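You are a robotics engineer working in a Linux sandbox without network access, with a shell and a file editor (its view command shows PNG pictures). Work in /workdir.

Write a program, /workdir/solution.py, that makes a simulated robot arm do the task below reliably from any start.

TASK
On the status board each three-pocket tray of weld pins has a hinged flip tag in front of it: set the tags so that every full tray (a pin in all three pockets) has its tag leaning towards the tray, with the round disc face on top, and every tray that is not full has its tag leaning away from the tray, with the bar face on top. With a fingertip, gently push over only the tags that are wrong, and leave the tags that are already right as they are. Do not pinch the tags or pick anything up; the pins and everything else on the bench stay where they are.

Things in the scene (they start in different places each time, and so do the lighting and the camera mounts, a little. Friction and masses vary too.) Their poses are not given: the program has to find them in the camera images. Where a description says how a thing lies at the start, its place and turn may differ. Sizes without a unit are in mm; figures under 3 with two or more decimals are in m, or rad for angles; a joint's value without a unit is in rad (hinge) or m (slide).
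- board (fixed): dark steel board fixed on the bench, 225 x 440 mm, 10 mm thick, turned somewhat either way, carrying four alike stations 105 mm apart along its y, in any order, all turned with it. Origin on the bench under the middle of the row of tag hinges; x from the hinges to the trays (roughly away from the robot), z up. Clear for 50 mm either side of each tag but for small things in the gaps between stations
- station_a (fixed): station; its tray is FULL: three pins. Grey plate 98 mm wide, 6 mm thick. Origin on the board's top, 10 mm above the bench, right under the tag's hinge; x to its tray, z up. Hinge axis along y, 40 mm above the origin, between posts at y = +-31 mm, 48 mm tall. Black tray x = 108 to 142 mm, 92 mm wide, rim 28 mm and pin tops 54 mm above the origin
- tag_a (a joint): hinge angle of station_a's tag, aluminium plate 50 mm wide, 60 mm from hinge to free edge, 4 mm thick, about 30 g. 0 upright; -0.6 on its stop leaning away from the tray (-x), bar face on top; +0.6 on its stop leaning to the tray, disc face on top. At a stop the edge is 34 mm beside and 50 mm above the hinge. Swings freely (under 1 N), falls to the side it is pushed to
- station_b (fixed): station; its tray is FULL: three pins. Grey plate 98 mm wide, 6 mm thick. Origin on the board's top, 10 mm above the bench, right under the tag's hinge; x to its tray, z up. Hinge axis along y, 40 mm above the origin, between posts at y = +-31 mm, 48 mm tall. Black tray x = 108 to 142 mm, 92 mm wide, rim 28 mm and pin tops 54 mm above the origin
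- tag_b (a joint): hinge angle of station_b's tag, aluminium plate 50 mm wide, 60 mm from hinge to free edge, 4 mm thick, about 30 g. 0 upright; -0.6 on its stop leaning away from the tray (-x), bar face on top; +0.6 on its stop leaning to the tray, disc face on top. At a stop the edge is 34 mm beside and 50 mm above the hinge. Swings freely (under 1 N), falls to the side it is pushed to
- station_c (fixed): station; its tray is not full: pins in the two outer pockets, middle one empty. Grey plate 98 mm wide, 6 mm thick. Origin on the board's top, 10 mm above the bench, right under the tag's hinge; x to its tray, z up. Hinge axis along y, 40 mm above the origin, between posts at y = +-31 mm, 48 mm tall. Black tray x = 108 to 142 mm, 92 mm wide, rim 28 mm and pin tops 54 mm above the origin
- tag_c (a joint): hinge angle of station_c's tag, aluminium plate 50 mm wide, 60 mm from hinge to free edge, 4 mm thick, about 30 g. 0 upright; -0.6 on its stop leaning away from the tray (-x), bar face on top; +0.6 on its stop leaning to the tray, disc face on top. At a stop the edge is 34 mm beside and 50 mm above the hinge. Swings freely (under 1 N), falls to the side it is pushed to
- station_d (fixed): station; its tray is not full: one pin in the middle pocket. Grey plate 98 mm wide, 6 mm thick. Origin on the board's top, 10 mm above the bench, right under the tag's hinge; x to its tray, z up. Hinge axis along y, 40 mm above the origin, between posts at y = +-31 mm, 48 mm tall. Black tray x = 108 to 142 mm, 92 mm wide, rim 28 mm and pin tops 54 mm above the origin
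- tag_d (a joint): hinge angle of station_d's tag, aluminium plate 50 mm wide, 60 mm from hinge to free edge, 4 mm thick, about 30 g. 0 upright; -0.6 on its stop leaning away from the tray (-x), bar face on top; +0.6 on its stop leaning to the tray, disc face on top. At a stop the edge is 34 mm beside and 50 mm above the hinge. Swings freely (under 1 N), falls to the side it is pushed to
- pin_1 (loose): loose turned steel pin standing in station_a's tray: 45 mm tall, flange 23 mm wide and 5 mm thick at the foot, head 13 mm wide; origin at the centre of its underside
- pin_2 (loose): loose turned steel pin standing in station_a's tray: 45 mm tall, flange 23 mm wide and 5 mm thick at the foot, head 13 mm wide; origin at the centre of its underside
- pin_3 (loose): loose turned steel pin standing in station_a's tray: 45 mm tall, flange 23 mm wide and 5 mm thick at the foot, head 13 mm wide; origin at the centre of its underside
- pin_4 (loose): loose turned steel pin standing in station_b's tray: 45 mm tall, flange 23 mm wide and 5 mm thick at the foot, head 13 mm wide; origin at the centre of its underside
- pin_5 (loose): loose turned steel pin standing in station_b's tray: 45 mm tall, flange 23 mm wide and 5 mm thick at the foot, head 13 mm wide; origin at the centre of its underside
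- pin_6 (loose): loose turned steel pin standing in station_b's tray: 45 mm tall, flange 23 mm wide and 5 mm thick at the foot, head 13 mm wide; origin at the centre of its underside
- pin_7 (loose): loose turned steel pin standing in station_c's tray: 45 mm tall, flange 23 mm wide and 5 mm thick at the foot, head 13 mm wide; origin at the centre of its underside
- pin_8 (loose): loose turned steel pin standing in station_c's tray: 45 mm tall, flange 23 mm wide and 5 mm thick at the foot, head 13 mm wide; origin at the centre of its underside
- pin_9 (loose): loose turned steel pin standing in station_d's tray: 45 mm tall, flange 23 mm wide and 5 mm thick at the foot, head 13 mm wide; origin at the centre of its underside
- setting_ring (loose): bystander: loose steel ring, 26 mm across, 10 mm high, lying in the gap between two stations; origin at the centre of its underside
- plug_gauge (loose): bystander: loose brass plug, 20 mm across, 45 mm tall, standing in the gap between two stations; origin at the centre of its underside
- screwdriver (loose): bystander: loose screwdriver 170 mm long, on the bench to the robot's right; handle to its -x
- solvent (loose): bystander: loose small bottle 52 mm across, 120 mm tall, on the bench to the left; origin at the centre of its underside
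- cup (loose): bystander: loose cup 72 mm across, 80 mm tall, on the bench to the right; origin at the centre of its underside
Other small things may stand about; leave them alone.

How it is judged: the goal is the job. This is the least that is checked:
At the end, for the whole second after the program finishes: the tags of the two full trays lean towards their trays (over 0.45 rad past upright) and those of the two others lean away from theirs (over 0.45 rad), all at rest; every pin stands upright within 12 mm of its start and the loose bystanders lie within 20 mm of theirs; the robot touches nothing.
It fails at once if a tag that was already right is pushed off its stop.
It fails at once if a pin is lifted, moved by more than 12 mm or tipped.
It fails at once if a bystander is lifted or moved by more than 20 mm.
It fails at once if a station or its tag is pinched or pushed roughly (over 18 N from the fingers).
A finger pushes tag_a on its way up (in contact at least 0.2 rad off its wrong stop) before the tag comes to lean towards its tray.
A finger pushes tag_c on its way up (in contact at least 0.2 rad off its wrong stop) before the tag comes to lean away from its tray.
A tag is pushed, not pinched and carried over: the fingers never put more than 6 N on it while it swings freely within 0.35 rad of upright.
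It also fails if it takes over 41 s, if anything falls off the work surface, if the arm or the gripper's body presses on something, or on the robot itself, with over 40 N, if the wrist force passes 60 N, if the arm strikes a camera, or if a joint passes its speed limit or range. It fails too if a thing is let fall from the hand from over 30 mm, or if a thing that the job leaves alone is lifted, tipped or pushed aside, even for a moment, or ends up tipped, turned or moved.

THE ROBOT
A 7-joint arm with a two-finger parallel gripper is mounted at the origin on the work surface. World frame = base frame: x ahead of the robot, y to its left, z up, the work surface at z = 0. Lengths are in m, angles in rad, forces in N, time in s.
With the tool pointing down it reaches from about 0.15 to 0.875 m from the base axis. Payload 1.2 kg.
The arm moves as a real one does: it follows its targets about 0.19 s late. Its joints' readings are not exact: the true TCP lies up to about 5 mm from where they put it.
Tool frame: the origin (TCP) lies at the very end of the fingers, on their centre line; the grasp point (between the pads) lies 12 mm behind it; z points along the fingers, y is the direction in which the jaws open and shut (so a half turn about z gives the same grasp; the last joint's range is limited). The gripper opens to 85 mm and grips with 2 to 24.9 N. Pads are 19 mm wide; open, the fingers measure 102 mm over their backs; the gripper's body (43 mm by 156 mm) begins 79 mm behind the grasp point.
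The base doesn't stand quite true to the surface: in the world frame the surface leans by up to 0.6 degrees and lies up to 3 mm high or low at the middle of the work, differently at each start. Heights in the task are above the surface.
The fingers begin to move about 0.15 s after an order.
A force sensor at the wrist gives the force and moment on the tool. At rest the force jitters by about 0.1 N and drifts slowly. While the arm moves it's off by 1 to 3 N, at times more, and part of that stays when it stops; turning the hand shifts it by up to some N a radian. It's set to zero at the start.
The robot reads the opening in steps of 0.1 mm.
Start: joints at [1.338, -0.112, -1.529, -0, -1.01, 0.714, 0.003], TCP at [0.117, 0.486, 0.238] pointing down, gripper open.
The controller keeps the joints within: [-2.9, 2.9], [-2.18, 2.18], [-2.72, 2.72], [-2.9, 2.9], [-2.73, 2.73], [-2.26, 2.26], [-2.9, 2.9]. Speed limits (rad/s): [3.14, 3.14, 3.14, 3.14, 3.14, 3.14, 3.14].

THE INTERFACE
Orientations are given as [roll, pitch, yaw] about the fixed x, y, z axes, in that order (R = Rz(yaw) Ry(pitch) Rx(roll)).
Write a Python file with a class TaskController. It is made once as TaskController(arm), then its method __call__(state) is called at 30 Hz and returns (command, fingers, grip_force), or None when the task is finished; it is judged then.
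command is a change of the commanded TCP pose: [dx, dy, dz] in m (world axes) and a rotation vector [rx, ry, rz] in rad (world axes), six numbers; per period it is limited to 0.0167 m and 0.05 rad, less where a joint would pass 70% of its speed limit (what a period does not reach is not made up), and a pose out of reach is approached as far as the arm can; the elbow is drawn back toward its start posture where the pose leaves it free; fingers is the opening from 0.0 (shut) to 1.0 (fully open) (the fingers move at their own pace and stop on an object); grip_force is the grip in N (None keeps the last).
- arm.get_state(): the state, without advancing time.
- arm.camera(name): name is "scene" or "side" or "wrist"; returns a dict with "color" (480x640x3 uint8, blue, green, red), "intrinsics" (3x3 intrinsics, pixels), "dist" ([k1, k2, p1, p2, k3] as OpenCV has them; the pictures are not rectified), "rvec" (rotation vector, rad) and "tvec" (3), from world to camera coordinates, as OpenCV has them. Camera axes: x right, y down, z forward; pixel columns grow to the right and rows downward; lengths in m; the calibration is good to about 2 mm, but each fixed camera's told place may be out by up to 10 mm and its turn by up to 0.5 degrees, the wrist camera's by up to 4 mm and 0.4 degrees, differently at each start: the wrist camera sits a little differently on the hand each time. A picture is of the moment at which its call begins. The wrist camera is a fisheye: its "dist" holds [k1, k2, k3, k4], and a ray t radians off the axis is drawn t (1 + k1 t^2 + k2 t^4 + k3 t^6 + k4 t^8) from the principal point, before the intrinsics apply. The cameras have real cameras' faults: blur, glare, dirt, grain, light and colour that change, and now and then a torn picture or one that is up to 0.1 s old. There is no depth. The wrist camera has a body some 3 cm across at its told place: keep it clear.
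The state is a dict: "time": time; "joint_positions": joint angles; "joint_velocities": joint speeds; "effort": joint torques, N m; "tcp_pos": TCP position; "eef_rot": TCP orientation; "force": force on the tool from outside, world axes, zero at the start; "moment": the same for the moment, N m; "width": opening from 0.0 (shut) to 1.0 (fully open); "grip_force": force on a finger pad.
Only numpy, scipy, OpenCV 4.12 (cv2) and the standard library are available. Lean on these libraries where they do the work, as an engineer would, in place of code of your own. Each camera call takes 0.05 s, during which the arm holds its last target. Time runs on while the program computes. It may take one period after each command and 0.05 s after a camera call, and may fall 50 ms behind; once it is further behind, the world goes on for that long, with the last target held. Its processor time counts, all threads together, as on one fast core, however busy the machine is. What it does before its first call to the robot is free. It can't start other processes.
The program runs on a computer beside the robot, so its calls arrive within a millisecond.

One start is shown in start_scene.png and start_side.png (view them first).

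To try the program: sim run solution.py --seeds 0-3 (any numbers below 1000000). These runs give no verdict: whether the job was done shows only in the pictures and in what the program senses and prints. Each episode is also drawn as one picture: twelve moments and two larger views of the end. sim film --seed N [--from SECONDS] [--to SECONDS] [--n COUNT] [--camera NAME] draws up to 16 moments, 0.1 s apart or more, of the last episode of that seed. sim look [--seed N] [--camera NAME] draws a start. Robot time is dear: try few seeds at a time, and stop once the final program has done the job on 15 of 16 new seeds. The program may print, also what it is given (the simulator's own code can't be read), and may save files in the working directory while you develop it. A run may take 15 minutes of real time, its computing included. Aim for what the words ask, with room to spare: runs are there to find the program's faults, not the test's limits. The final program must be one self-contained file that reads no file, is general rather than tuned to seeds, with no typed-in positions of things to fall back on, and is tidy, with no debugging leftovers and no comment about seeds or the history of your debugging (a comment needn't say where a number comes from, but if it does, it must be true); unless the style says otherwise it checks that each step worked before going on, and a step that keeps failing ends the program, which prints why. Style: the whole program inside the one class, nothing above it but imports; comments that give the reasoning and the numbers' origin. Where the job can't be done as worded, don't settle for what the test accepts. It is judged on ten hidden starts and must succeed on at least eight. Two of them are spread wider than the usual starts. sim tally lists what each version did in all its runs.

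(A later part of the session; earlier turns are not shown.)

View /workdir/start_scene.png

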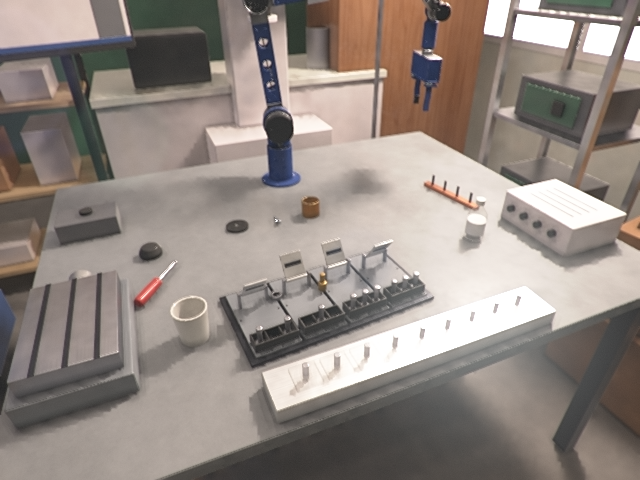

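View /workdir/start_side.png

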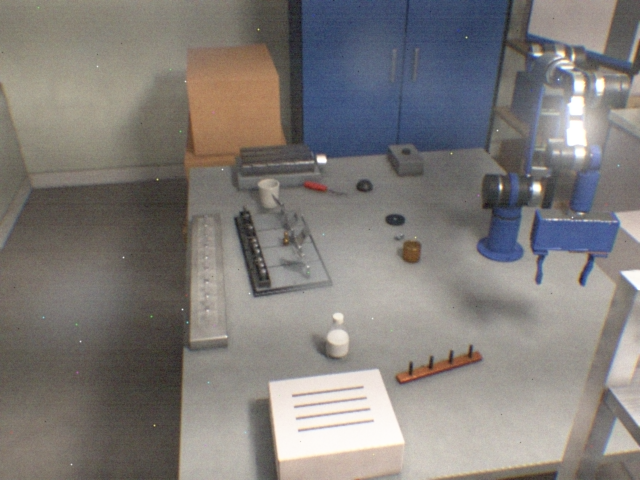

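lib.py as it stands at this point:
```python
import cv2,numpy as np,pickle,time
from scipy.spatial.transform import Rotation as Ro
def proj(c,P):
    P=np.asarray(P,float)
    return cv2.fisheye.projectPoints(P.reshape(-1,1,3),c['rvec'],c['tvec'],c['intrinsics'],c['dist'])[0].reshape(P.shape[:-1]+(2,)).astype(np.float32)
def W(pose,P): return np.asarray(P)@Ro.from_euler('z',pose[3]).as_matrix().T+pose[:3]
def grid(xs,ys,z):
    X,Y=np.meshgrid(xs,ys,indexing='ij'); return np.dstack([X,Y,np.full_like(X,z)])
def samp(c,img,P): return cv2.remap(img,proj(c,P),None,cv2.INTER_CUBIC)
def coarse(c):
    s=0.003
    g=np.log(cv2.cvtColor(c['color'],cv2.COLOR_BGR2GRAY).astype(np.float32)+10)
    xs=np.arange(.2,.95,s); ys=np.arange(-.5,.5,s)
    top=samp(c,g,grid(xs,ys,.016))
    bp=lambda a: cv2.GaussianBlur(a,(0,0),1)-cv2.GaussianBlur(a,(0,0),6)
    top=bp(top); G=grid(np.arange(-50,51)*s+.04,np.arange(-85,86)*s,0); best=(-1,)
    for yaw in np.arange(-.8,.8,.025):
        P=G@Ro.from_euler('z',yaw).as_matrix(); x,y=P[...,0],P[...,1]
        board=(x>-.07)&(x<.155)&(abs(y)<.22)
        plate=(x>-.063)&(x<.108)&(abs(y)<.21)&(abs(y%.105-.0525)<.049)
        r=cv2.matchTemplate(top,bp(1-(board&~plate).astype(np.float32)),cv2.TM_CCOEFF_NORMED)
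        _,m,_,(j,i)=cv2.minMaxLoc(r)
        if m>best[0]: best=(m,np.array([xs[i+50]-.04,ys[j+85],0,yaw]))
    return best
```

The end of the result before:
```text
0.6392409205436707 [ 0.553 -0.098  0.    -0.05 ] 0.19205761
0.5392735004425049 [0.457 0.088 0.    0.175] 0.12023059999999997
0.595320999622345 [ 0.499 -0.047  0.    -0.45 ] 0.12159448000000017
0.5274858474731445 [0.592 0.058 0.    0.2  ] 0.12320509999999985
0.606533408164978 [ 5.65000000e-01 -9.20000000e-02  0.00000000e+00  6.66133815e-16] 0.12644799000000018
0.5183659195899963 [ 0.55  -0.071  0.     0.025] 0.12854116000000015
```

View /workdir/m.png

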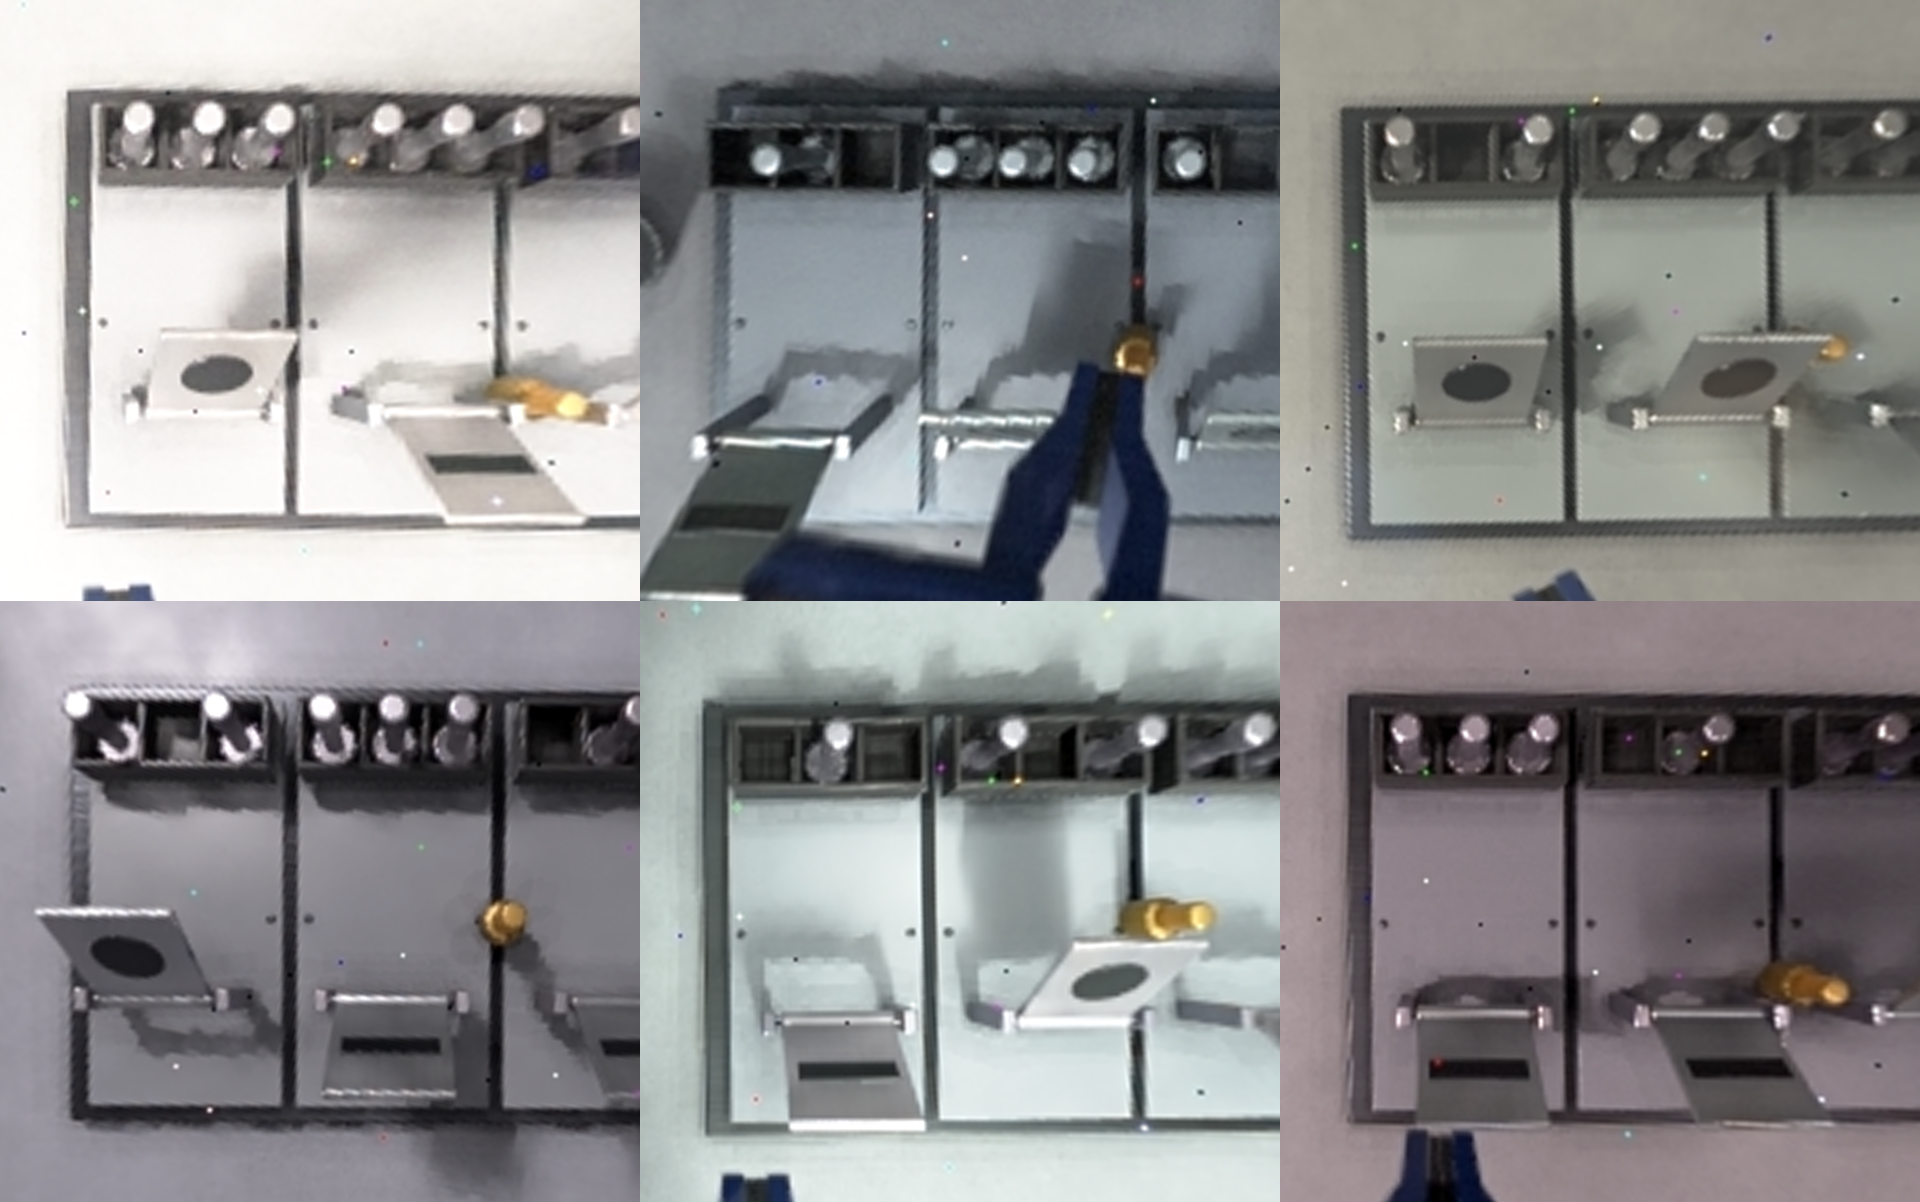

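```bash
cd /workdir; cat > t2.py <<'E'
from lib import *
from scipy.optimize import least_squares
np.set_printoptions(precision=1,suppress=True,linewidth=200)
YS=(np.arange(4)-1.5)*.105
rows=[];F=[]
for i in range(6):
    l=pickle.load(open(f'data/s{i}.pkl','rb'))
    m,p=coarse(l[7][1]); obs=[];V=[]
    for k in (7,10,15):
        c=dict(l[k][1]); c['color']=np.median([l[k+j][1]['color'] for j in range(3)],0).astype(np.uint8);V.append(c)
        g=cv2.cvtColor(c['color'],cv2.COLOR_BGR2GRAY).astype(np.float32)
        c['eye']=Ro.from_euler('z',-p[3]).apply(-cv2.Rodrigues(c['rvec'])[0].T@c['tvec']-p[:3])
        r=np.arange(-32,33)*.0005; t=np.arange(-20,21)*.0005
        T=cv2.GaussianBlur((np.hypot(*np.meshgrid(t,t))<.0062).astype(np.float32),(0,0),2)
        for y in (YS[:,None]+[-.03,0,.03]).ravel():
            if abs(y-c['eye'][1])>.2: continue
            P=W(p,grid(.125+r,y+r,.064))
            _,s,_,(b,a)=cv2.minMaxLoc(cv2.matchTemplate(samp(c,g,P),T,cv2.TM_CCOEFF_NORMED))
            if s>.75: obs.append((c,[.125,y,.064],proj(c,P[a+20,b+20])))
    f=lambda q: np.concatenate([cv2.fisheye.projectPoints(W(q,P).reshape(1,1,3),c['rvec'],c['tvec'],c['intrinsics'],c['dist'])[0].ravel()-u for c,P,u in obs])
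    r=least_squares(f,p,loss='soft_l1');q=r.x;print(len(obs),(q-p)*1e3,r.fun.std(),r.fun[:18])
    row=[]
    for y in YS:
        c=min(V[1:],key=lambda c:abs(c['eye'][1]-y))
        for sg in(-1,1):
            G=grid(np.arange(.07,-.01,-1/3000),np.arange(.04,-.04,-1/3000),0);a=.6*sg
            P=np.dstack([G[...,0]*np.sin(a)-sg*.002*np.cos(a),G[...,1]+y,.05+G[...,0]*np.cos(a)+.002*np.sin(.6)])
            im=samp(c,c['color'],W(q,P))[:240,:240].copy();cv2.rectangle(im,(45,30),(195,210),(0,0,255));cv2.line(im,(40,120),(60,120),(0,0,255));row.append(im)
    rows.append(np.hstack(row))
    F.append(cv2.resize(V[0]['color'][250:330,285:365],None,fx=8,fy=8,interpolation=cv2.INTER_CUBIC))
cv2.imwrite('m.png',np.vstack(rows))
cv2.imwrite('m2.png',np.vstack([np.hstack(F[:3]),np.hstack(F[3:])]))
c=l[7][1];st=l[7][2];T=Ro.from_euler('xyz',st['eef_rot'])
print((proj(c,st['tcp_pos']+T.apply([[-.0095,0,0],[-.0095,.0085,0],[-.0095,0,-.01],[-.0095,0,-.02],[-.0095,0,-.03],[-.0095,0,-.04],[-.0095,0,-.05]]))-[285,250]+.5)*8)
E
python3 t2.py
```

View /workdir/m.png

View /workdir/m2.png

```text
22 [ -3.3  -1.3  -2.5 -10.8] 0.3045870029675614 [ 0.4 -0.  -0.  -0.2  0.4  0.1  0.2  0.2  0.1 -0.   0.3 -0.2  0.1 -0.2  0.2 -0.1  0.3  0.3]
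21 [-4.6  0.9 -5.7 -5.8] 0.23929758659747932 [ 0.1  0.3  0.1  0.3  0.   0.2  0.1  0.  -0.1 -0.1  0.2 -0.1  0.2 -0.2 -0.  -0.2 -0.2 -0. ]
16 [-4.   1.4 -5.7 10.1] 0.2966647284541719 [ 0.1  0.3  0.1  0.2 -0.1  0.  -0.1  0.3 -0.1  0.4 -0.4  0.4 -0.2  0.7  0.   0.3  0.1  0.1]
3 [  0.6   2.8  -6.4 -17.3] 0.059468743291625936 [-0.1  0.   0.1 -0.  -0.1  0. ]
10 [-3.4 -0.7 -6.8 -0.2] 0.21728004809560808 [ 0.1  0.3  0.2  0.3  0.3  0.   0.1 -0.  -0.2 -0.1 -0.3 -0.1  0.1 -0.  -0.  -0.1 -0.6 -0.1]
19 [-1.4 -2.2 -7.  -1.2] 0.340150083567409 [ 0.  -0.2 -0.2  0.  -0.4  0.  -0.4  0.2 -0.1  0.2 -0.   0.2 -0.2  0.2  0.5  0.2  0.6  0.4]
[[300.7  97. ]
 [225.2  96.9]
 [301.9 132.4]
 [303.3 172.4]
 [304.8 217.9]
 [306.6 270. ]
 [308.6 330. ]]
```

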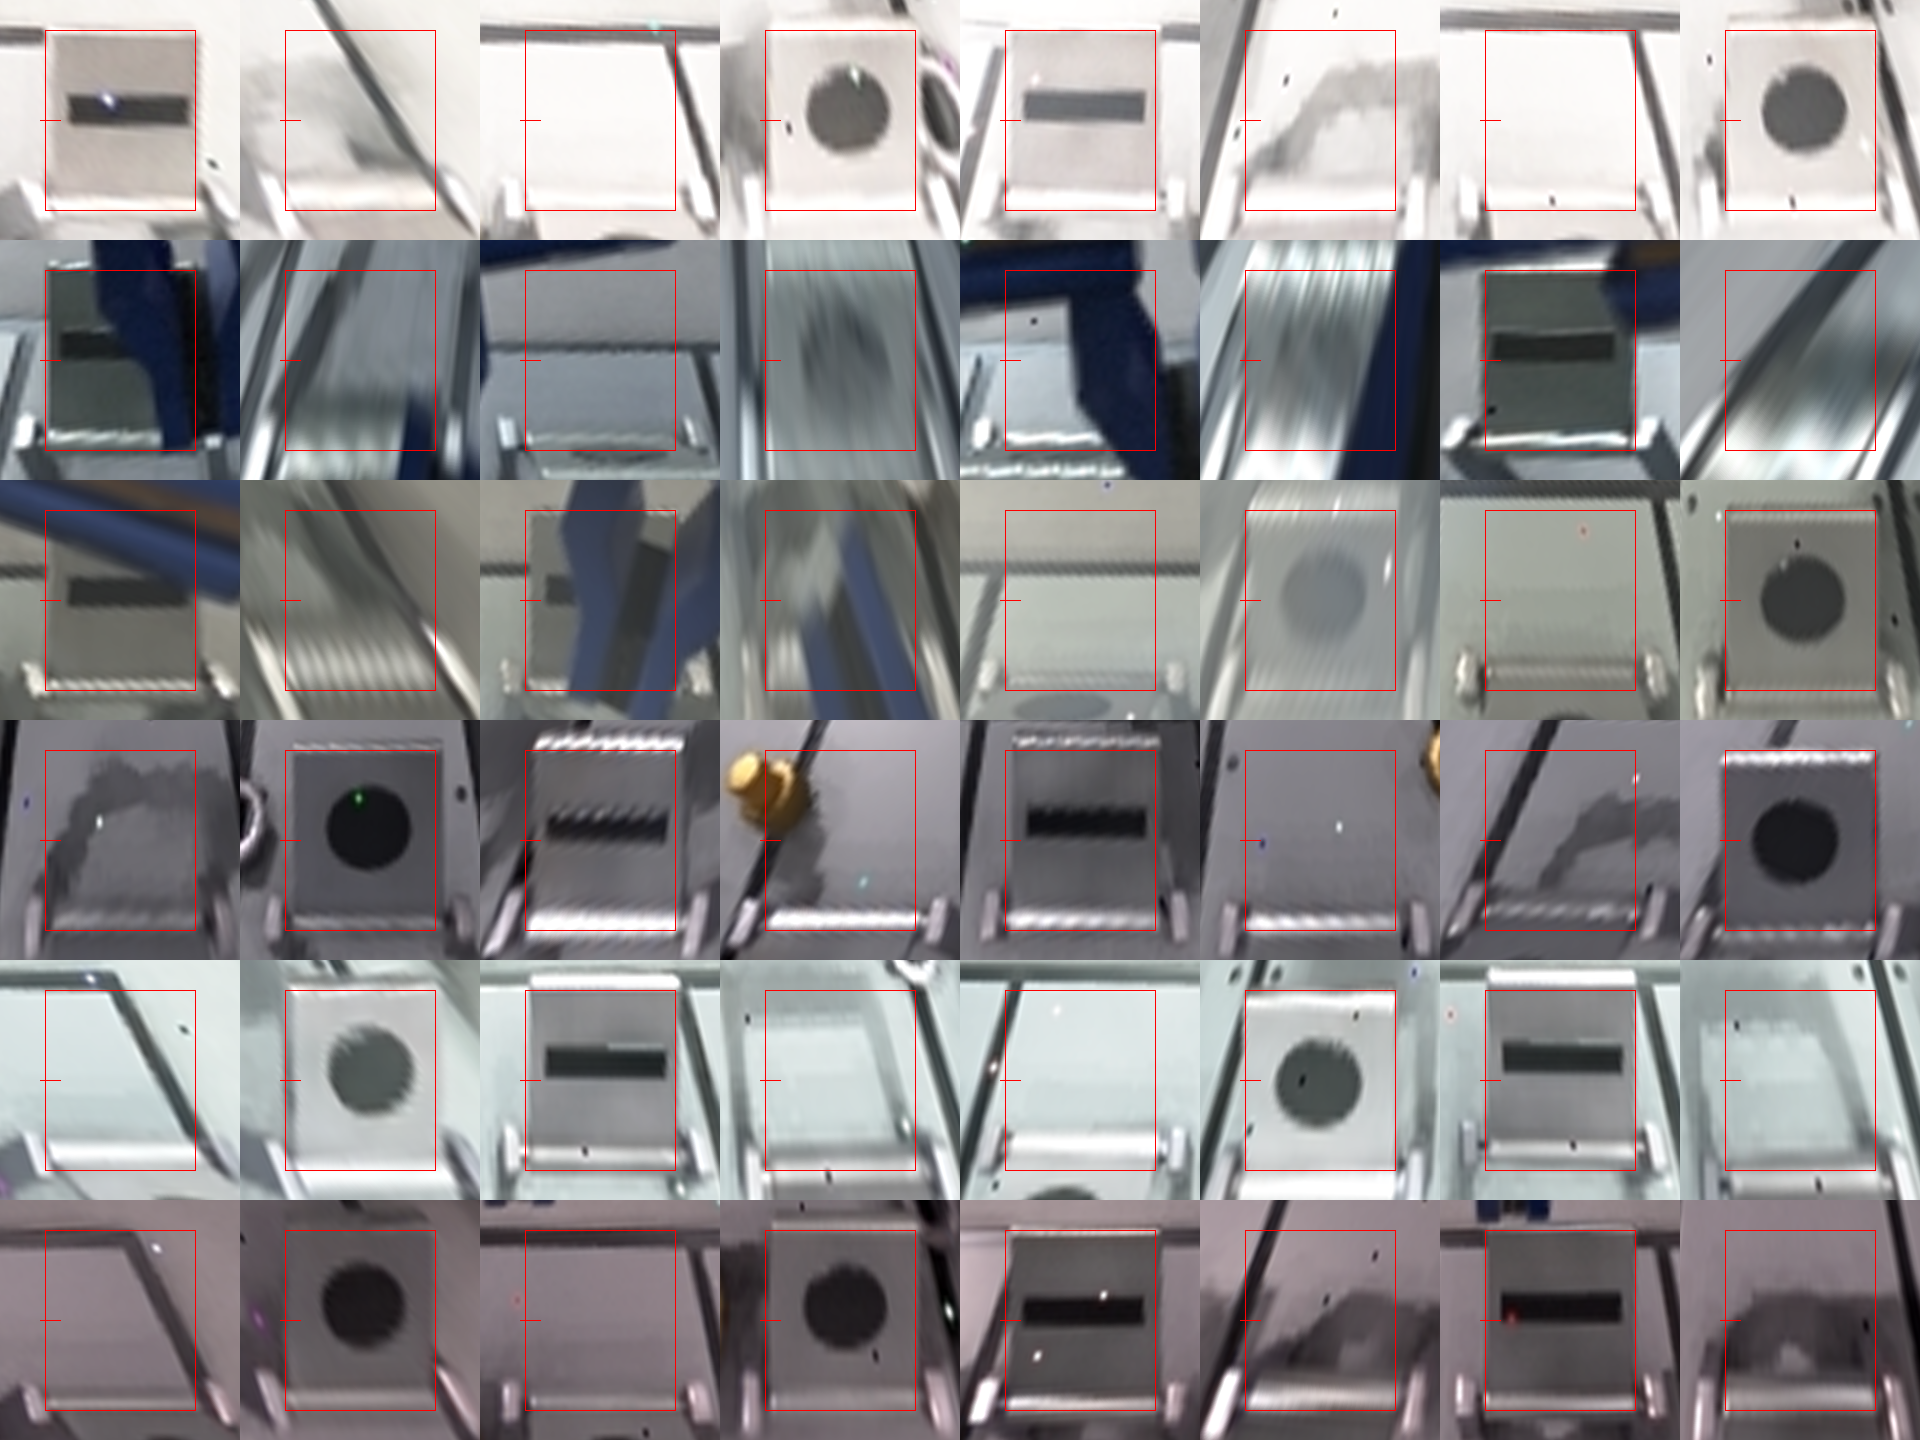

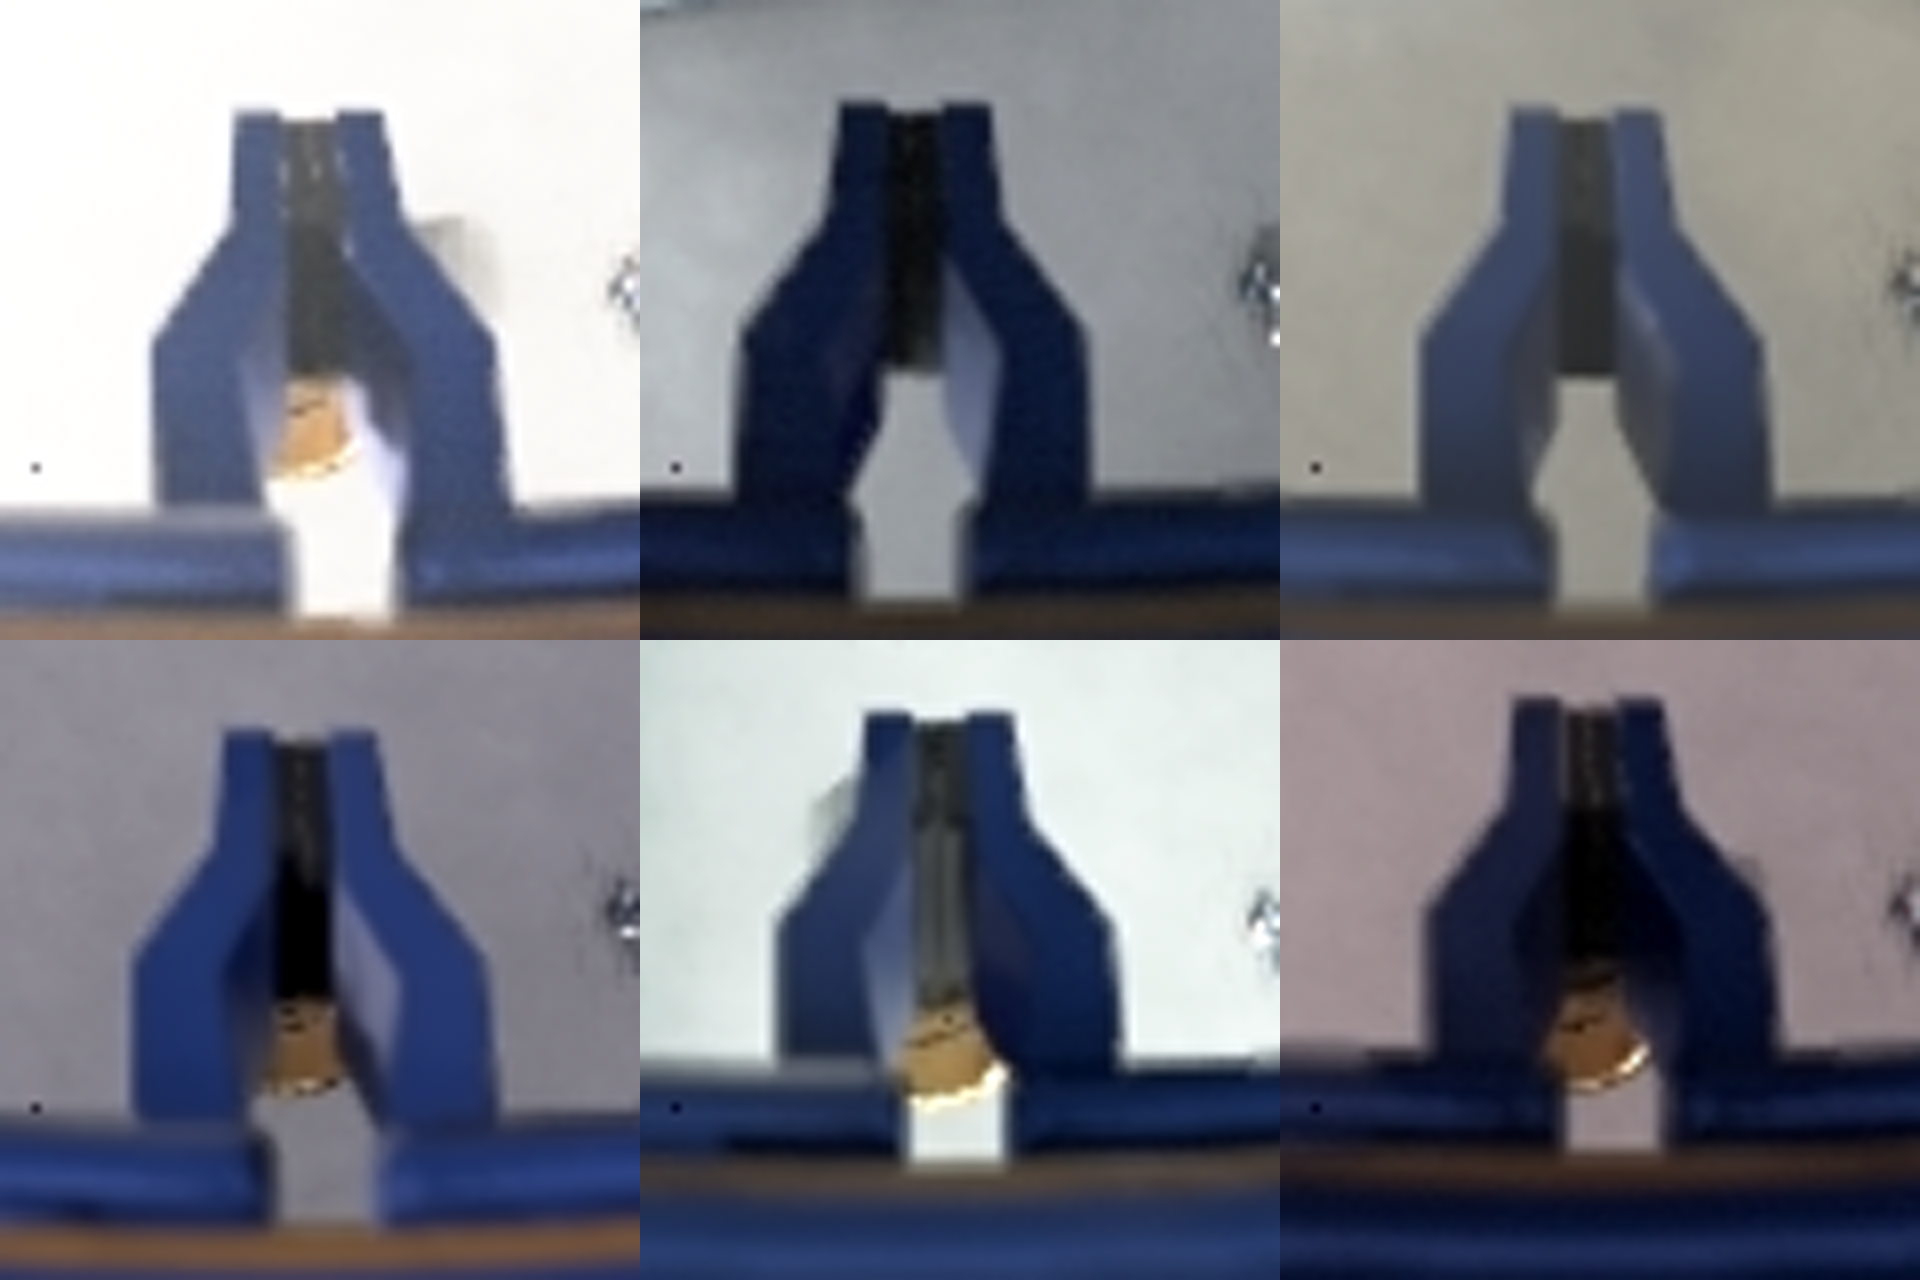

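```bash
cd /workdir; cat > solution.py <<'E'
import cv2
import numpy as np
from scipy.optimize import least_squares
from scipy.spatial.transform import Rotation


class TaskController:
    """Sets the flip tags of the status board to agree with their trays.

    Find the board from above, read trays and tags from close by, push each wrong
    tag over with the tip of the shut fingers, and look to see that it fell.
    Only the wrist camera is used: it resolves the pins, and the error of the joint
    readings is nearly the same for looking and for pushing, so most of it cancels.

    The steps are generators that yield one command per period. Lengths are in m.
    A lean is +1 towards the tray (disc on top) or -1 away from it (bar on top).
    """

    # Board frame (x to the trays, z up from the bench), from the task's description.
    PITCH = 0.105
    STATIONS = (np.arange(4) - 1.5) * PITCH
    PLATE_Z, PLATE_HALF_WIDTH, BOARD_HALF_WIDTH = 0.016, 0.049, 0.220
    HINGE_Z, STOP_ANGLE, TAG_HALF_THICKNESS = 0.050, 0.6, 0.002
    TRAY_NEAR_X, PIN_X, PIN_TOP_Z, PIN_RADIUS = 0.108, 0.125, 0.064, 0.0065
    TRAY_FILLINGS = [(0, 1, 0), (1, 0, 1), (1, 1, 1), (1, 1, 1)]  # sorted

    # Measured in rectified wrist pictures.
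    BOARD_X, PLATE_NEAR_X = (-0.070, 0.155), -0.063
    POCKETS = (-0.030, 0.0, 0.030)
    MARK_FROM_HINGE, DISC_RADIUS, BAR_HALF_SIZE = 0.033, 0.014, (0.005, 0.020)

    # Least normalised correlations that count as a sighting.
    BOARD_SCORE, PIN_SCORE, MARK_SCORE = 0.35, 0.6, 0.7

    # TCP places for the overview, in the middle of the arm's reach, from where the
    # fisheye sees the whole bench. The second is for another try under other glare.
    OVERVIEWS = ((0.45, 0.0, 0.25), (0.40, 0.06, 0.22))
    # Fingertips 30 mm above an upright tag, the highest thing on the board.
    TRAVEL_Z = 0.140

    # (x, z) of the fingertip's leading side for a push towards +x. It comes down
    # 14 mm clear of the tag's edge (x = -34, z = 100 mm), then climbs at the slope
    # of that edge's arc, tan 0.6, so that friction cannot wedge the tag. It keeps
    # about 15 mm below the edge and ends midway between where the tag is upright
    # (-2 mm) and where it lies on the far stop (28 mm): the tag falls the rest.
    STROKE = ((-0.048, 0.073), (-0.022, 0.091), (0.013, 0.094))
    FINGER_HALF_WIDTH = 0.0095

    RATE = 30
    TRAVEL_SPEED, DESCENT_SPEED, PUSH_SPEED = 0.35, 0.10, 0.06  # peaks, m/s
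    TURN_SPEED = 1.0  # peak, rad/s
    # Above the sensor's 3 N error in motion, below the 6 N that a tag may be given.
    FORCE_LIMIT = 4.0
    PUSH_TRIES = 3
    LAST_PUSH_TIME = 32.0  # leaves time for a push and its check within the 41 s

    class Failure(Exception):
        """A step did not work, and trying again is of no use."""

    def __init__(self, arm):
        self.arm = arm
        self.state = None
        self.position = self.rotation = None  # the pose the commands so far lead to
        self.board = None  # x, y, z, yaw in the world
        self.steps = self.run()

    def __call__(self, state):
        self.state = state
        try:
            command = next(self.steps, None)
        except self.Failure as reason:
            print(f"Stopped: {reason}.")
            return None
        # The fingers shut on air at the start and stay shut, so they cannot pinch.
        return None if command is None else (command, 0.0, 5.0)

    # ---- The job ----

    def run(self):
        self.adopt_measured_pose()
        wanted, leans = yield from self.survey()
        wrong = [i for i in range(len(self.STATIONS)) if leans[i] != wanted[i]]
        # The survey ends at the +y end of the row, so work back from there.
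        for station in reversed(wrong):
            yield from self.set_tag(station, wanted[station])
        yield from self.check_all(wanted)
        print(f"Done: {len(wrong)} tags pushed over; all four agree with their trays.")

    def survey(self):
        """Locate the board; return the wanted and the present lean of each tag."""
        for attempt, overview in enumerate(self.OVERVIEWS):
            yield from self.move([overview], 0.0, self.TRAVEL_SPEED)
            yield from self.settle()
            try:
                self.board = self.find_board(self.take_view())
                return (yield from self.inspect(shift=0.02 * attempt))
            except self.Failure as reason:
                print(f"Survey {attempt + 1} failed: {reason}.")
        raise self.Failure("the board could not be read, so no tag was touched")

    def inspect(self, shift):
        """Look down on each pair of trays, then on each pair of tags."""
        fillings, leans, sightings = {}, {}, []
        for pair in ([3, 2], [1, 0]):
            view = yield from self.look(self.PIN_X - shift, self.STATIONS[pair].mean() + shift)
            for station in pair:
                fillings[station], seen = self.read_tray(view, station)
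                sightings += seen
        for pair in ([0, 1], [2, 3]):
            view = yield from self.look(0.0, self.STATIONS[pair].mean() + shift)
            for station in pair:
                leans[station], seen = yield from self.read_tag_surely(view, station)
                sightings.append(seen)
        # One misread pocket could get a right tag pushed, so the count must add up.
        if sorted(fillings.values()) != self.TRAY_FILLINGS:
            raise self.Failure(f"the trays read {fillings}, which is not as described")
        self.refine_board(sightings)
        return {i: 1 if all(pins) else -1 for i, pins in fillings.items()}, leans

    def set_tag(self, station, wanted):
        for _ in range(self.PUSH_TRIES):
            if self.state["time"] > self.LAST_PUSH_TIME:
                raise self.Failure(f"no time is left to push tag {station + 1} from the right")
            yield from self.push(station, wanted)
            view = yield from self.look(0.0, self.STATIONS[station])
            lean, _ = yield from self.read_tag_surely(view, station)
            if lean == wanted:
                return
            print(f"Tag {station + 1} from the right did not go over.")
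        raise self.Failure(f"a tag is still wrong after {self.PUSH_TRIES} pushes")

    def push(self, station, lean):
        """Come down beside the tag's free edge, push it past upright and rise."""
        y, yaw = self.STATIONS[station], self.board[3]
        stroke = self.to_world([(lean * (x - self.FINGER_HALF_WIDTH), y, z) for x, z in self.STROKE])
        yield from self.move([self.above(stroke[0])], yaw, self.TRAVEL_SPEED)
        yield from self.settle()
        unloaded = np.array(self.state["force"])
        free = yield from self.move(stroke[:1], yaw, self.DESCENT_SPEED, unloaded)
        if free:
            free = yield from self.move(stroke[1:], yaw, self.PUSH_SPEED, unloaded)
        if free:
            # The arm runs 0.19 s late; rising at once would cut the stroke short.
            yield from self.wait(0.2)
        else:
            print("The fingertip met resistance; lifting it clear.")
            yield from self.move([self.state["tcp_pos"]], yaw, self.TRAVEL_SPEED, least_time=0.1)
        yield from self.move([self.above(self.position)], yaw, self.TRAVEL_SPEED)

    def check_all(self, wanted):
        """Finish clear above the middle of the row, with every tag in sight."""
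        view = yield from self.look(0.0, 0.0, rise=0.03)
        for station in wanted:
            lean, _ = yield from self.read_tag_surely(view, station)
            if lean != wanted[station]:
                raise self.Failure(f"tag {station + 1} from the right is wrong at the last look")

    def read_tag_surely(self, view, station):
        """Read a tag; if glare or dirt hides its mark, look from other angles."""
        reading = self.read_tag(view, station)
        for x in (-0.03, 0.03):
            if reading is None:
                view = yield from self.look(x, self.STATIONS[station])
                reading = self.read_tag(view, station)
        if reading is None:
            raise self.Failure(f"tag {station + 1} from the right is not seen on either stop")
        return reading

    # ---- Motion ----

    def move(self, waypoints, yaw, speed, unloaded=None, least_time=0.5):
        """Ease along the waypoints, turning the hand to suit a board at this yaw.

        Given the unloaded wrist force, break off and return False on resistance.
        """
        path = np.vstack([self.position, waypoints])
        along = np.r_[0.0, np.cumsum(np.linalg.norm(np.diff(path, axis=0), axis=1))]
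        turn = (self.pointing_down(yaw) * self.rotation.inv()).as_rotvec()
        # A half-cosine profile peaks at pi / 2 times its mean speed.
        duration = np.pi / 2 * max(along[-1] / speed, np.linalg.norm(turn) / self.TURN_SPEED)
        periods = int(np.ceil(max(duration, least_time) * self.RATE))
        shares = (1 - np.cos(np.linspace(0, np.pi, periods + 1))) / 2
        for share, gain in zip(shares[1:], np.diff(shares)):
            if unloaded is not None and np.linalg.norm(self.state["force"] - unloaded) > self.FORCE_LIMIT:
                return False
            point = np.array([np.interp(share * along[-1], along, axis) for axis in path.T])
            command = np.r_[point - self.position, gain * turn]
            self.position = point
            self.rotation = Rotation.from_rotvec(gain * turn) * self.rotation
            yield command
        return True

    def wait(self, seconds):
        for _ in range(round(seconds * self.RATE)):
            yield np.zeros(6)

    def settle(self):
        """Outwait the arm's lag (0.19 s) and a stale picture (0.1 s), with a margin."""
        yield from self.wait(0.45)
        self.adopt_measured_pose()

    def adopt_measured_pose(self):
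        """Commands are changes, so planning from the pose at rest removes any droop."""
        self.position = np.array(self.state["tcp_pos"])
        self.rotation = Rotation.from_euler("xyz", self.state["eef_rot"])

    def look(self, x, y, rise=0.0):
        """Bring the camera over a point of the board and return its view."""
        camera = self.arm.camera("wrist")
        state = self.arm.get_state()
        eye = -Rotation.from_rotvec(camera["rvec"]).inv().apply(camera["tvec"])
        mount = Rotation.from_euler("xyz", state["eef_rot"]).inv().apply(eye - state["tcp_pos"])
        target = self.to_world((x, y, self.TRAVEL_Z + rise))
        target[:2] -= self.pointing_down(self.board[3]).apply(mount)[:2]
        yield from self.move([target], self.board[3], self.TRAVEL_SPEED)
        yield from self.settle()
        return self.take_view()

    def above(self, point):
        return np.r_[point[:2], self.board[2] + self.TRAVEL_Z]

    @staticmethod
    def pointing_down(yaw):
        """The hand with its jaws along the hinges and its camera on the trays' side."""
        return Rotation.from_euler("xyz", [np.pi, 0.0, yaw + np.pi])

    # ---- Seeing ----

    def take_view(self):
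        """The median of three pictures at rest, which rejects a torn one and some grain."""
        shots = [self.arm.camera("wrist") for _ in range(3)]
        grey = np.median([cv2.cvtColor(s["color"], cv2.COLOR_BGR2GRAY) for s in shots], axis=0)
        return dict(shots[-1], grey=grey.astype(np.float32))

    def find_board(self, view):
        """Match light plates on a dark board against a plan of the bench within reach."""
        step = 0.003  # a little over one pixel at the overview's height

        def detail(image):  # keeps the gaps and rims, drops shading and broad shadows
            return cv2.GaussianBlur(image, (0, 0), 1) - cv2.GaussianBlur(image, (0, 0), 6)

        bench = self.grid(0.39, 0.54, step) + (0.56, 0.0, self.PLATE_Z)
        plan = detail(np.log(self.sample(view, bench) + 10))
        middle = np.array([np.mean(self.BOARD_X), 0.0, 0.0])
        window = self.grid(0.15, 0.255, step)
        candidates = []
        for yaw in np.arange(-0.9, 0.9, 0.025):
            turn = Rotation.from_euler("z", yaw).as_matrix()
            x, y, _ = np.moveaxis(window @ turn + middle, -1, 0)
            board = (x > self.BOARD_X[0]) & (x < self.BOARD_X[1]) & (abs(y) < self.BOARD_HALF_WIDTH)
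            plates = np.any([abs(y - s) < self.PLATE_HALF_WIDTH for s in self.STATIONS], axis=0)
            plates &= (x > self.PLATE_NEAR_X) & (x < self.TRAY_NEAR_X)
            score, cell = self.match(plan, detail((plates | ~board).astype(np.float32)))
            candidates.append((score, *(bench[cell] - turn @ middle)[:2], 0.0, yaw))
        score, *pose = max(candidates)
        if score < self.BOARD_SCORE:
            raise self.Failure(f"no board is in sight (best match {score:.2f})")
        return np.array(pose)

    def read_tray(self, view, station):
        """Which pockets hold a pin, and the sightings of those pins."""
        found = [self.find_pin(view, self.STATIONS[station] + y) for y in self.POCKETS]
        filling = tuple(int(score > self.PIN_SCORE) for score, _ in found)
        return filling, [seen for score, seen in found if score > self.PIN_SCORE]

    def read_tag(self, view, station):
        """The tag's lean and its mark's sighting, or None unless one mark clearly wins."""
        found = {lean: self.find_mark(view, station, lean) for lean in (-1, 1)}
        for lean, (score, seen) in found.items():
            if score > max(self.MARK_SCORE, found[-lean][0] + 0.15):
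                return lean, seen
        return None

    def find_pin(self, view, y):
        """A pin's head is a bright disc against the black tray."""
        def head(u, v):
            return np.hypot(u, v) < self.PIN_RADIUS

        return self.find_pattern(view, (self.PIN_X, y, self.PIN_TOP_Z), np.eye(3), head,
                                 half_size=(0.010, 0.010), search=(0.009, 0.009))

    def find_mark(self, view, station, lean):
        """Look for the dark disc or bar on the face that is on top at this lean."""
        def face(u, v):
            if lean > 0:
                return np.hypot(u, v) > self.DISC_RADIUS
            return (abs(u) > self.BAR_HALF_SIZE[0]) | (abs(v) > self.BAR_HALF_SIZE[1])

        sin, cos = np.sin(self.STOP_ANGLE), np.cos(self.STOP_ANGLE)
        axes = np.array([(lean * sin, 0, cos), (0, 1, 0), (-lean * cos, 0, sin)])
        centre = np.array([self.MARK_FROM_HINGE, 0, self.TAG_HALF_THICKNESS]) @ axes
        centre += (0, self.STATIONS[station], self.HINGE_Z)
        # Seen from above, an error in x grows by 1 / sin 0.6 along the sloping face.
        return self.find_pattern(view, centre, axes, face, half_size=(0.019, 0.023), search=(0.016, 0.009))

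    def find_pattern(self, view, centre, axes, is_light, half_size, search):
        """Search for a pattern in the plane of the first two axes through a board point.

        Returns the score and a sighting: (view, board point, pixel where it was seen).
        """
        step = 0.0005  # under half a pixel at close range
        u, v, _ = np.moveaxis(self.grid(*half_size, step), -1, 0)
        template = cv2.GaussianBlur(is_light(u, v).astype(np.float32), (0, 0), 2)
        patch = self.to_world(self.grid(*np.add(half_size, search), step) @ axes + centre)
        score, cell = self.match(self.sample(view, patch), template)
        return score, (view, centre, self.project(view, patch[cell]))

    def refine_board(self, sightings):
        """Fit the board's place, height and turn to the pin heads and tag marks."""
        def misses(pose):
            return np.concatenate([self.project(view, self.to_world(point, pose)) - pixel
                                   for view, point, pixel in sightings])

        fit = least_squares(misses, self.board, loss="soft_l1")
        # A pixel is about 1.2 mm here, and the stroke has some 12 mm to spare.
        scatter = np.sqrt(np.mean(fit.fun ** 2))
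        if scatter > 2.5:
            raise self.Failure(f"pins and tags miss the board's layout by {scatter:.1f} pixels")
        self.board = fit.x

    # ---- Geometry ----

    def to_world(self, points, pose=None):
        pose = self.board if pose is None else pose
        return np.asarray(points) @ Rotation.from_euler("z", pose[3]).as_matrix().T + pose[:3]

    def sample(self, view, points):
        """The picture's grey values at a grid of world points."""
        pixels = self.project(view, points).astype(np.float32)
        return cv2.remap(view["grey"], pixels, None, cv2.INTER_LINEAR)

    @staticmethod
    def project(view, points):
        pixels, _ = cv2.fisheye.projectPoints(points.reshape(-1, 1, 3), view["rvec"], view["tvec"],
                                              view["intrinsics"], view["dist"])
        return pixels.reshape(*points.shape[:-1], 2)

    @staticmethod
    def grid(half_x, half_y, step):
        """Points in the plane z = 0, centred on the origin."""
        nx, ny = round(half_x / step), round(half_y / step)
        x, y = np.mgrid[-nx:nx + 1, -ny:ny + 1] * step
        return np.dstack([x, y, np.zeros_like(x)])

    @staticmethod
    def match(image, template):
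        """The best normalised correlation and the cell under the template's centre."""
        _, score, _, (column, row) = cv2.minMaxLoc(cv2.matchTemplate(image, template, cv2.TM_CCOEFF_NORMED))
        return score, (row + template.shape[0] // 2, column + template.shape[1] // 2)
E
python3 - <<'E'
s=open('solution.py').read()
old=s[s.index('        camera = self.arm.camera("wrist")\n        state'):s.index('        target = self.to_world((x, y, self.TRAVEL_Z')]
s=s.replace(old,'').replace('.apply(mount)','.apply(self.mount)')
s=s.replace('''        self.steps = self.run()''','''        self.mount = None  # the wrist camera's place in the tool frame
        self.steps = self.run()''')
s=s.replace('''        self.adopt_measured_pose()
        wanted,''','''        self.adopt_measured_pose()
        camera = self.arm.camera("wrist")
        eye = -Rotation.from_rotvec(camera["rvec"]).inv().apply(camera["tvec"])
        self.mount = self.rotation.inv().apply(eye - self.position)
        wanted,''')
open('solution.py','w').write(s)
E
cat > wrap.txt <<'E'

import pickle
Base=TaskController
class TaskController(Base):
    def __init__(s,arm):
        super().__init__(arm); s.V=[]; s.T=[]; s.ps=[]; s.ms=[]; np.set_printoptions(precision=3,suppress=True,linewidth=200)
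    def __call__(s,st):
        s.T.append(st); r=super().__call__(st)
        if r is None:
            print('pins',np.round(s.ps,2)); print('marks',np.round(s.ms,2))
            f='data/r%d.pkl'%int(s.V[0][0]['color'].sum()); print(f)
            pickle.dump((s.V,s.T,s.board),open(f,'wb'))
        return r
    def take_view(s):
        v=super().take_view(); s.V.append((v,s.board)); return v
    def match(s,i,t):
        r=Base.match(i,t)
        if t.shape[1]>150: s.bs=max(getattr(s,'bs',0),r[0])
        return r
    def find_pin(s,*a):
        r=super().find_pin(*a); s.ps.append(r[0]); return r
    def find_mark(s,*a):
        r=super().find_mark(*a); s.ms.append(r[0]); return r
    def refine_board(s,S):
        b=s.board; super().refine_board(S)
        e=np.array([s.project(v,s.to_world(p))-u for v,p,u in S])
        print('t %.1f score %.2f'%(s.state['time'],s.bs),s.board,s.board-b,'rms %.2f max %.2f'%(np.sqrt((e**2).mean()),abs(e).max()))
    def move(s,w,yaw,sp,un=None,**k):
        n=len(s.T); r=yield from super().move(w,yaw,sp,un,**k)
        if un is not None: print(' guarded %.1f-%.1f F %.2f'%(s.T[n]['time'],s.state['time'],max(np.linalg.norm(t['force']-un) for t in s.T[n:])),end='\n' if len(w)>1 else '')
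        return r
E
cat solution.py wrap.txt > dev.py; sim run dev.py --seeds 0-3
```

```text
seed 0: ran (30.42 s, 0.23 s of it while the program computed)
  peaks (forces smoothed over 0.04 s; joint_speed as a share of its limit): {'wrist_N': 1.76, 'joint_speed': 0.29}
  printed:
    Survey 1 failed: the trays read {3: (1, 1, 1), 2: (1, 1, 1), 1: (1, 0, 1), 0: (1, 1, 0)}, which is not as described.
    t 16.4 score 0.68 [ 0.549 -0.1   -0.002 -0.059] [-0.004 -0.003 -0.002 -0.009] rms 0.52 max 1.08
     guarded 17.5-18.6 F 1.17 guarded 18.6-20.3 F 0.95
     guarded 23.4-24.4 F 1.29 guarded 24.5-26.2 F 0.89
    Done: 2 tags pushed over; all four agree with their trays.
    pins [0.83 0.84 0.83 0.8  0.78 0.89 0.88 0.43 0.85 0.64 0.76 0.49 0.8  0.79 0.79 0.91 0.76 0.81 0.86 0.42 0.8  0.5  0.81 0.6 ]
    marks [0.93 0.28 0.28 0.99 0.96 0.46 0.3  0.99 0.94 0.24 0.32 0.99 0.96 0.28 0.35 0.99 0.15 0.99 0.99 0.29 0.18 0.99 0.27 0.99 0.98 0.31 0.98 0.54]
    data/r144234689.pkl
seed 1: ran (23.76 s, 0.11 s of it while the program computed)
  peaks (forces smoothed over 0.04 s; joint_speed as a share of its limit): {'wrist_N': 1.88, 'joint_speed': 0.29}
  printed:
    t 9.3 score 0.54 [ 0.452  0.089 -0.006  0.166] [-0.006  0.    -0.006 -0.009] rms 0.52 max 1.32
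     guarded 10.9-11.9 F 1.02 guarded 11.9-13.7 F 0.98
     guarded 16.5-17.5 F 1.14 guarded 17.6-19.3 F 0.79
    Done: 2 tags pushed over; all four agree with their trays.
    pins [0.46 0.89 0.3  0.87 0.77 0.85 0.85 0.5  0.91 0.87 0.78 0.87]
    marks [0.85 0.28 0.31 0.98 0.05 0.97 0.91 0.42 0.97 0.41 0.28 0.95 0.94 0.21 0.33 0.98 0.92 0.2  0.04 0.98]
    data/r81359628.pkl
seed 2: ran (23.44 s, 0.09 s of it while the program computed)
  peaks (forces smoothed over 0.04 s; joint_speed as a share of its limit): {'wrist_N': 1.48, 'joint_speed': 0.29}
  printed:
    t 9.1 score 0.60 [ 0.494 -0.045 -0.006 -0.431] [-0.004 -0.    -0.006  0.019] rms 0.56 max 1.62
     guarded 10.4-11.4 F 1.41 guarded 11.4-13.2 F 1.15
     guarded 16.4-17.4 F 1.68 guarded 17.5-19.2 F 0.99
    Done: 2 tags pushed over; all four agree with their trays.
    pins [ 0.89  0.24  0.79  0.85  0.89  0.93  0.9   0.9   0.93 -0.01  0.89  0.24]
    marks [ 0.94  0.39  0.81  0.56 -0.01  0.99  0.1   0.98  0.99  0.37  0.01  0.95  0.94  0.27  0.24  0.95  0.01  0.98  0.99  0.33]
    data/r99060431.pkl
seed 3: ran (23.43 s, 0.12 s of it while the program computed)
  peaks (forces smoothed over 0.04 s; joint_speed as a share of its limit): {'wrist_N': 2.17, 'joint_speed': 0.29}
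  printed:
    t 9.5 score 0.52 [ 0.592  0.059 -0.005  0.192] [-0.001 -0.001 -0.005 -0.008] rms 0.50 max 1.64
     guarded 10.8-11.8 F 1.13 guarded 11.8-13.6 F 1.03
     guarded 16.4-17.4 F 1.26 guarded 17.5-19.2 F 0.93
    Done: 2 tags pushed over; all four agree with their trays.
    pins [0.86 0.49 0.83 0.83 0.83 0.85 0.47 0.86 0.39 0.86 0.86 0.88]
    marks [0.44 0.99 0.96 0.23 0.96 0.32 0.51 0.99 0.98 0.36 0.69 0.96 0.98 0.38 0.53 0.99 0.97 0.2  0.35 0.98]
    data/r82585860.pkl
seed 0 drawn, picture: /workdir/pics/film_11_0.png
seed 1 drawn, picture: /workdir/pics/film_11_1.png
seed 2 drawn, picture: /workdir/pics/film_11_2.png
seed 3 drawn, picture: /workdir/pics/film_11_3.png
4 run
```

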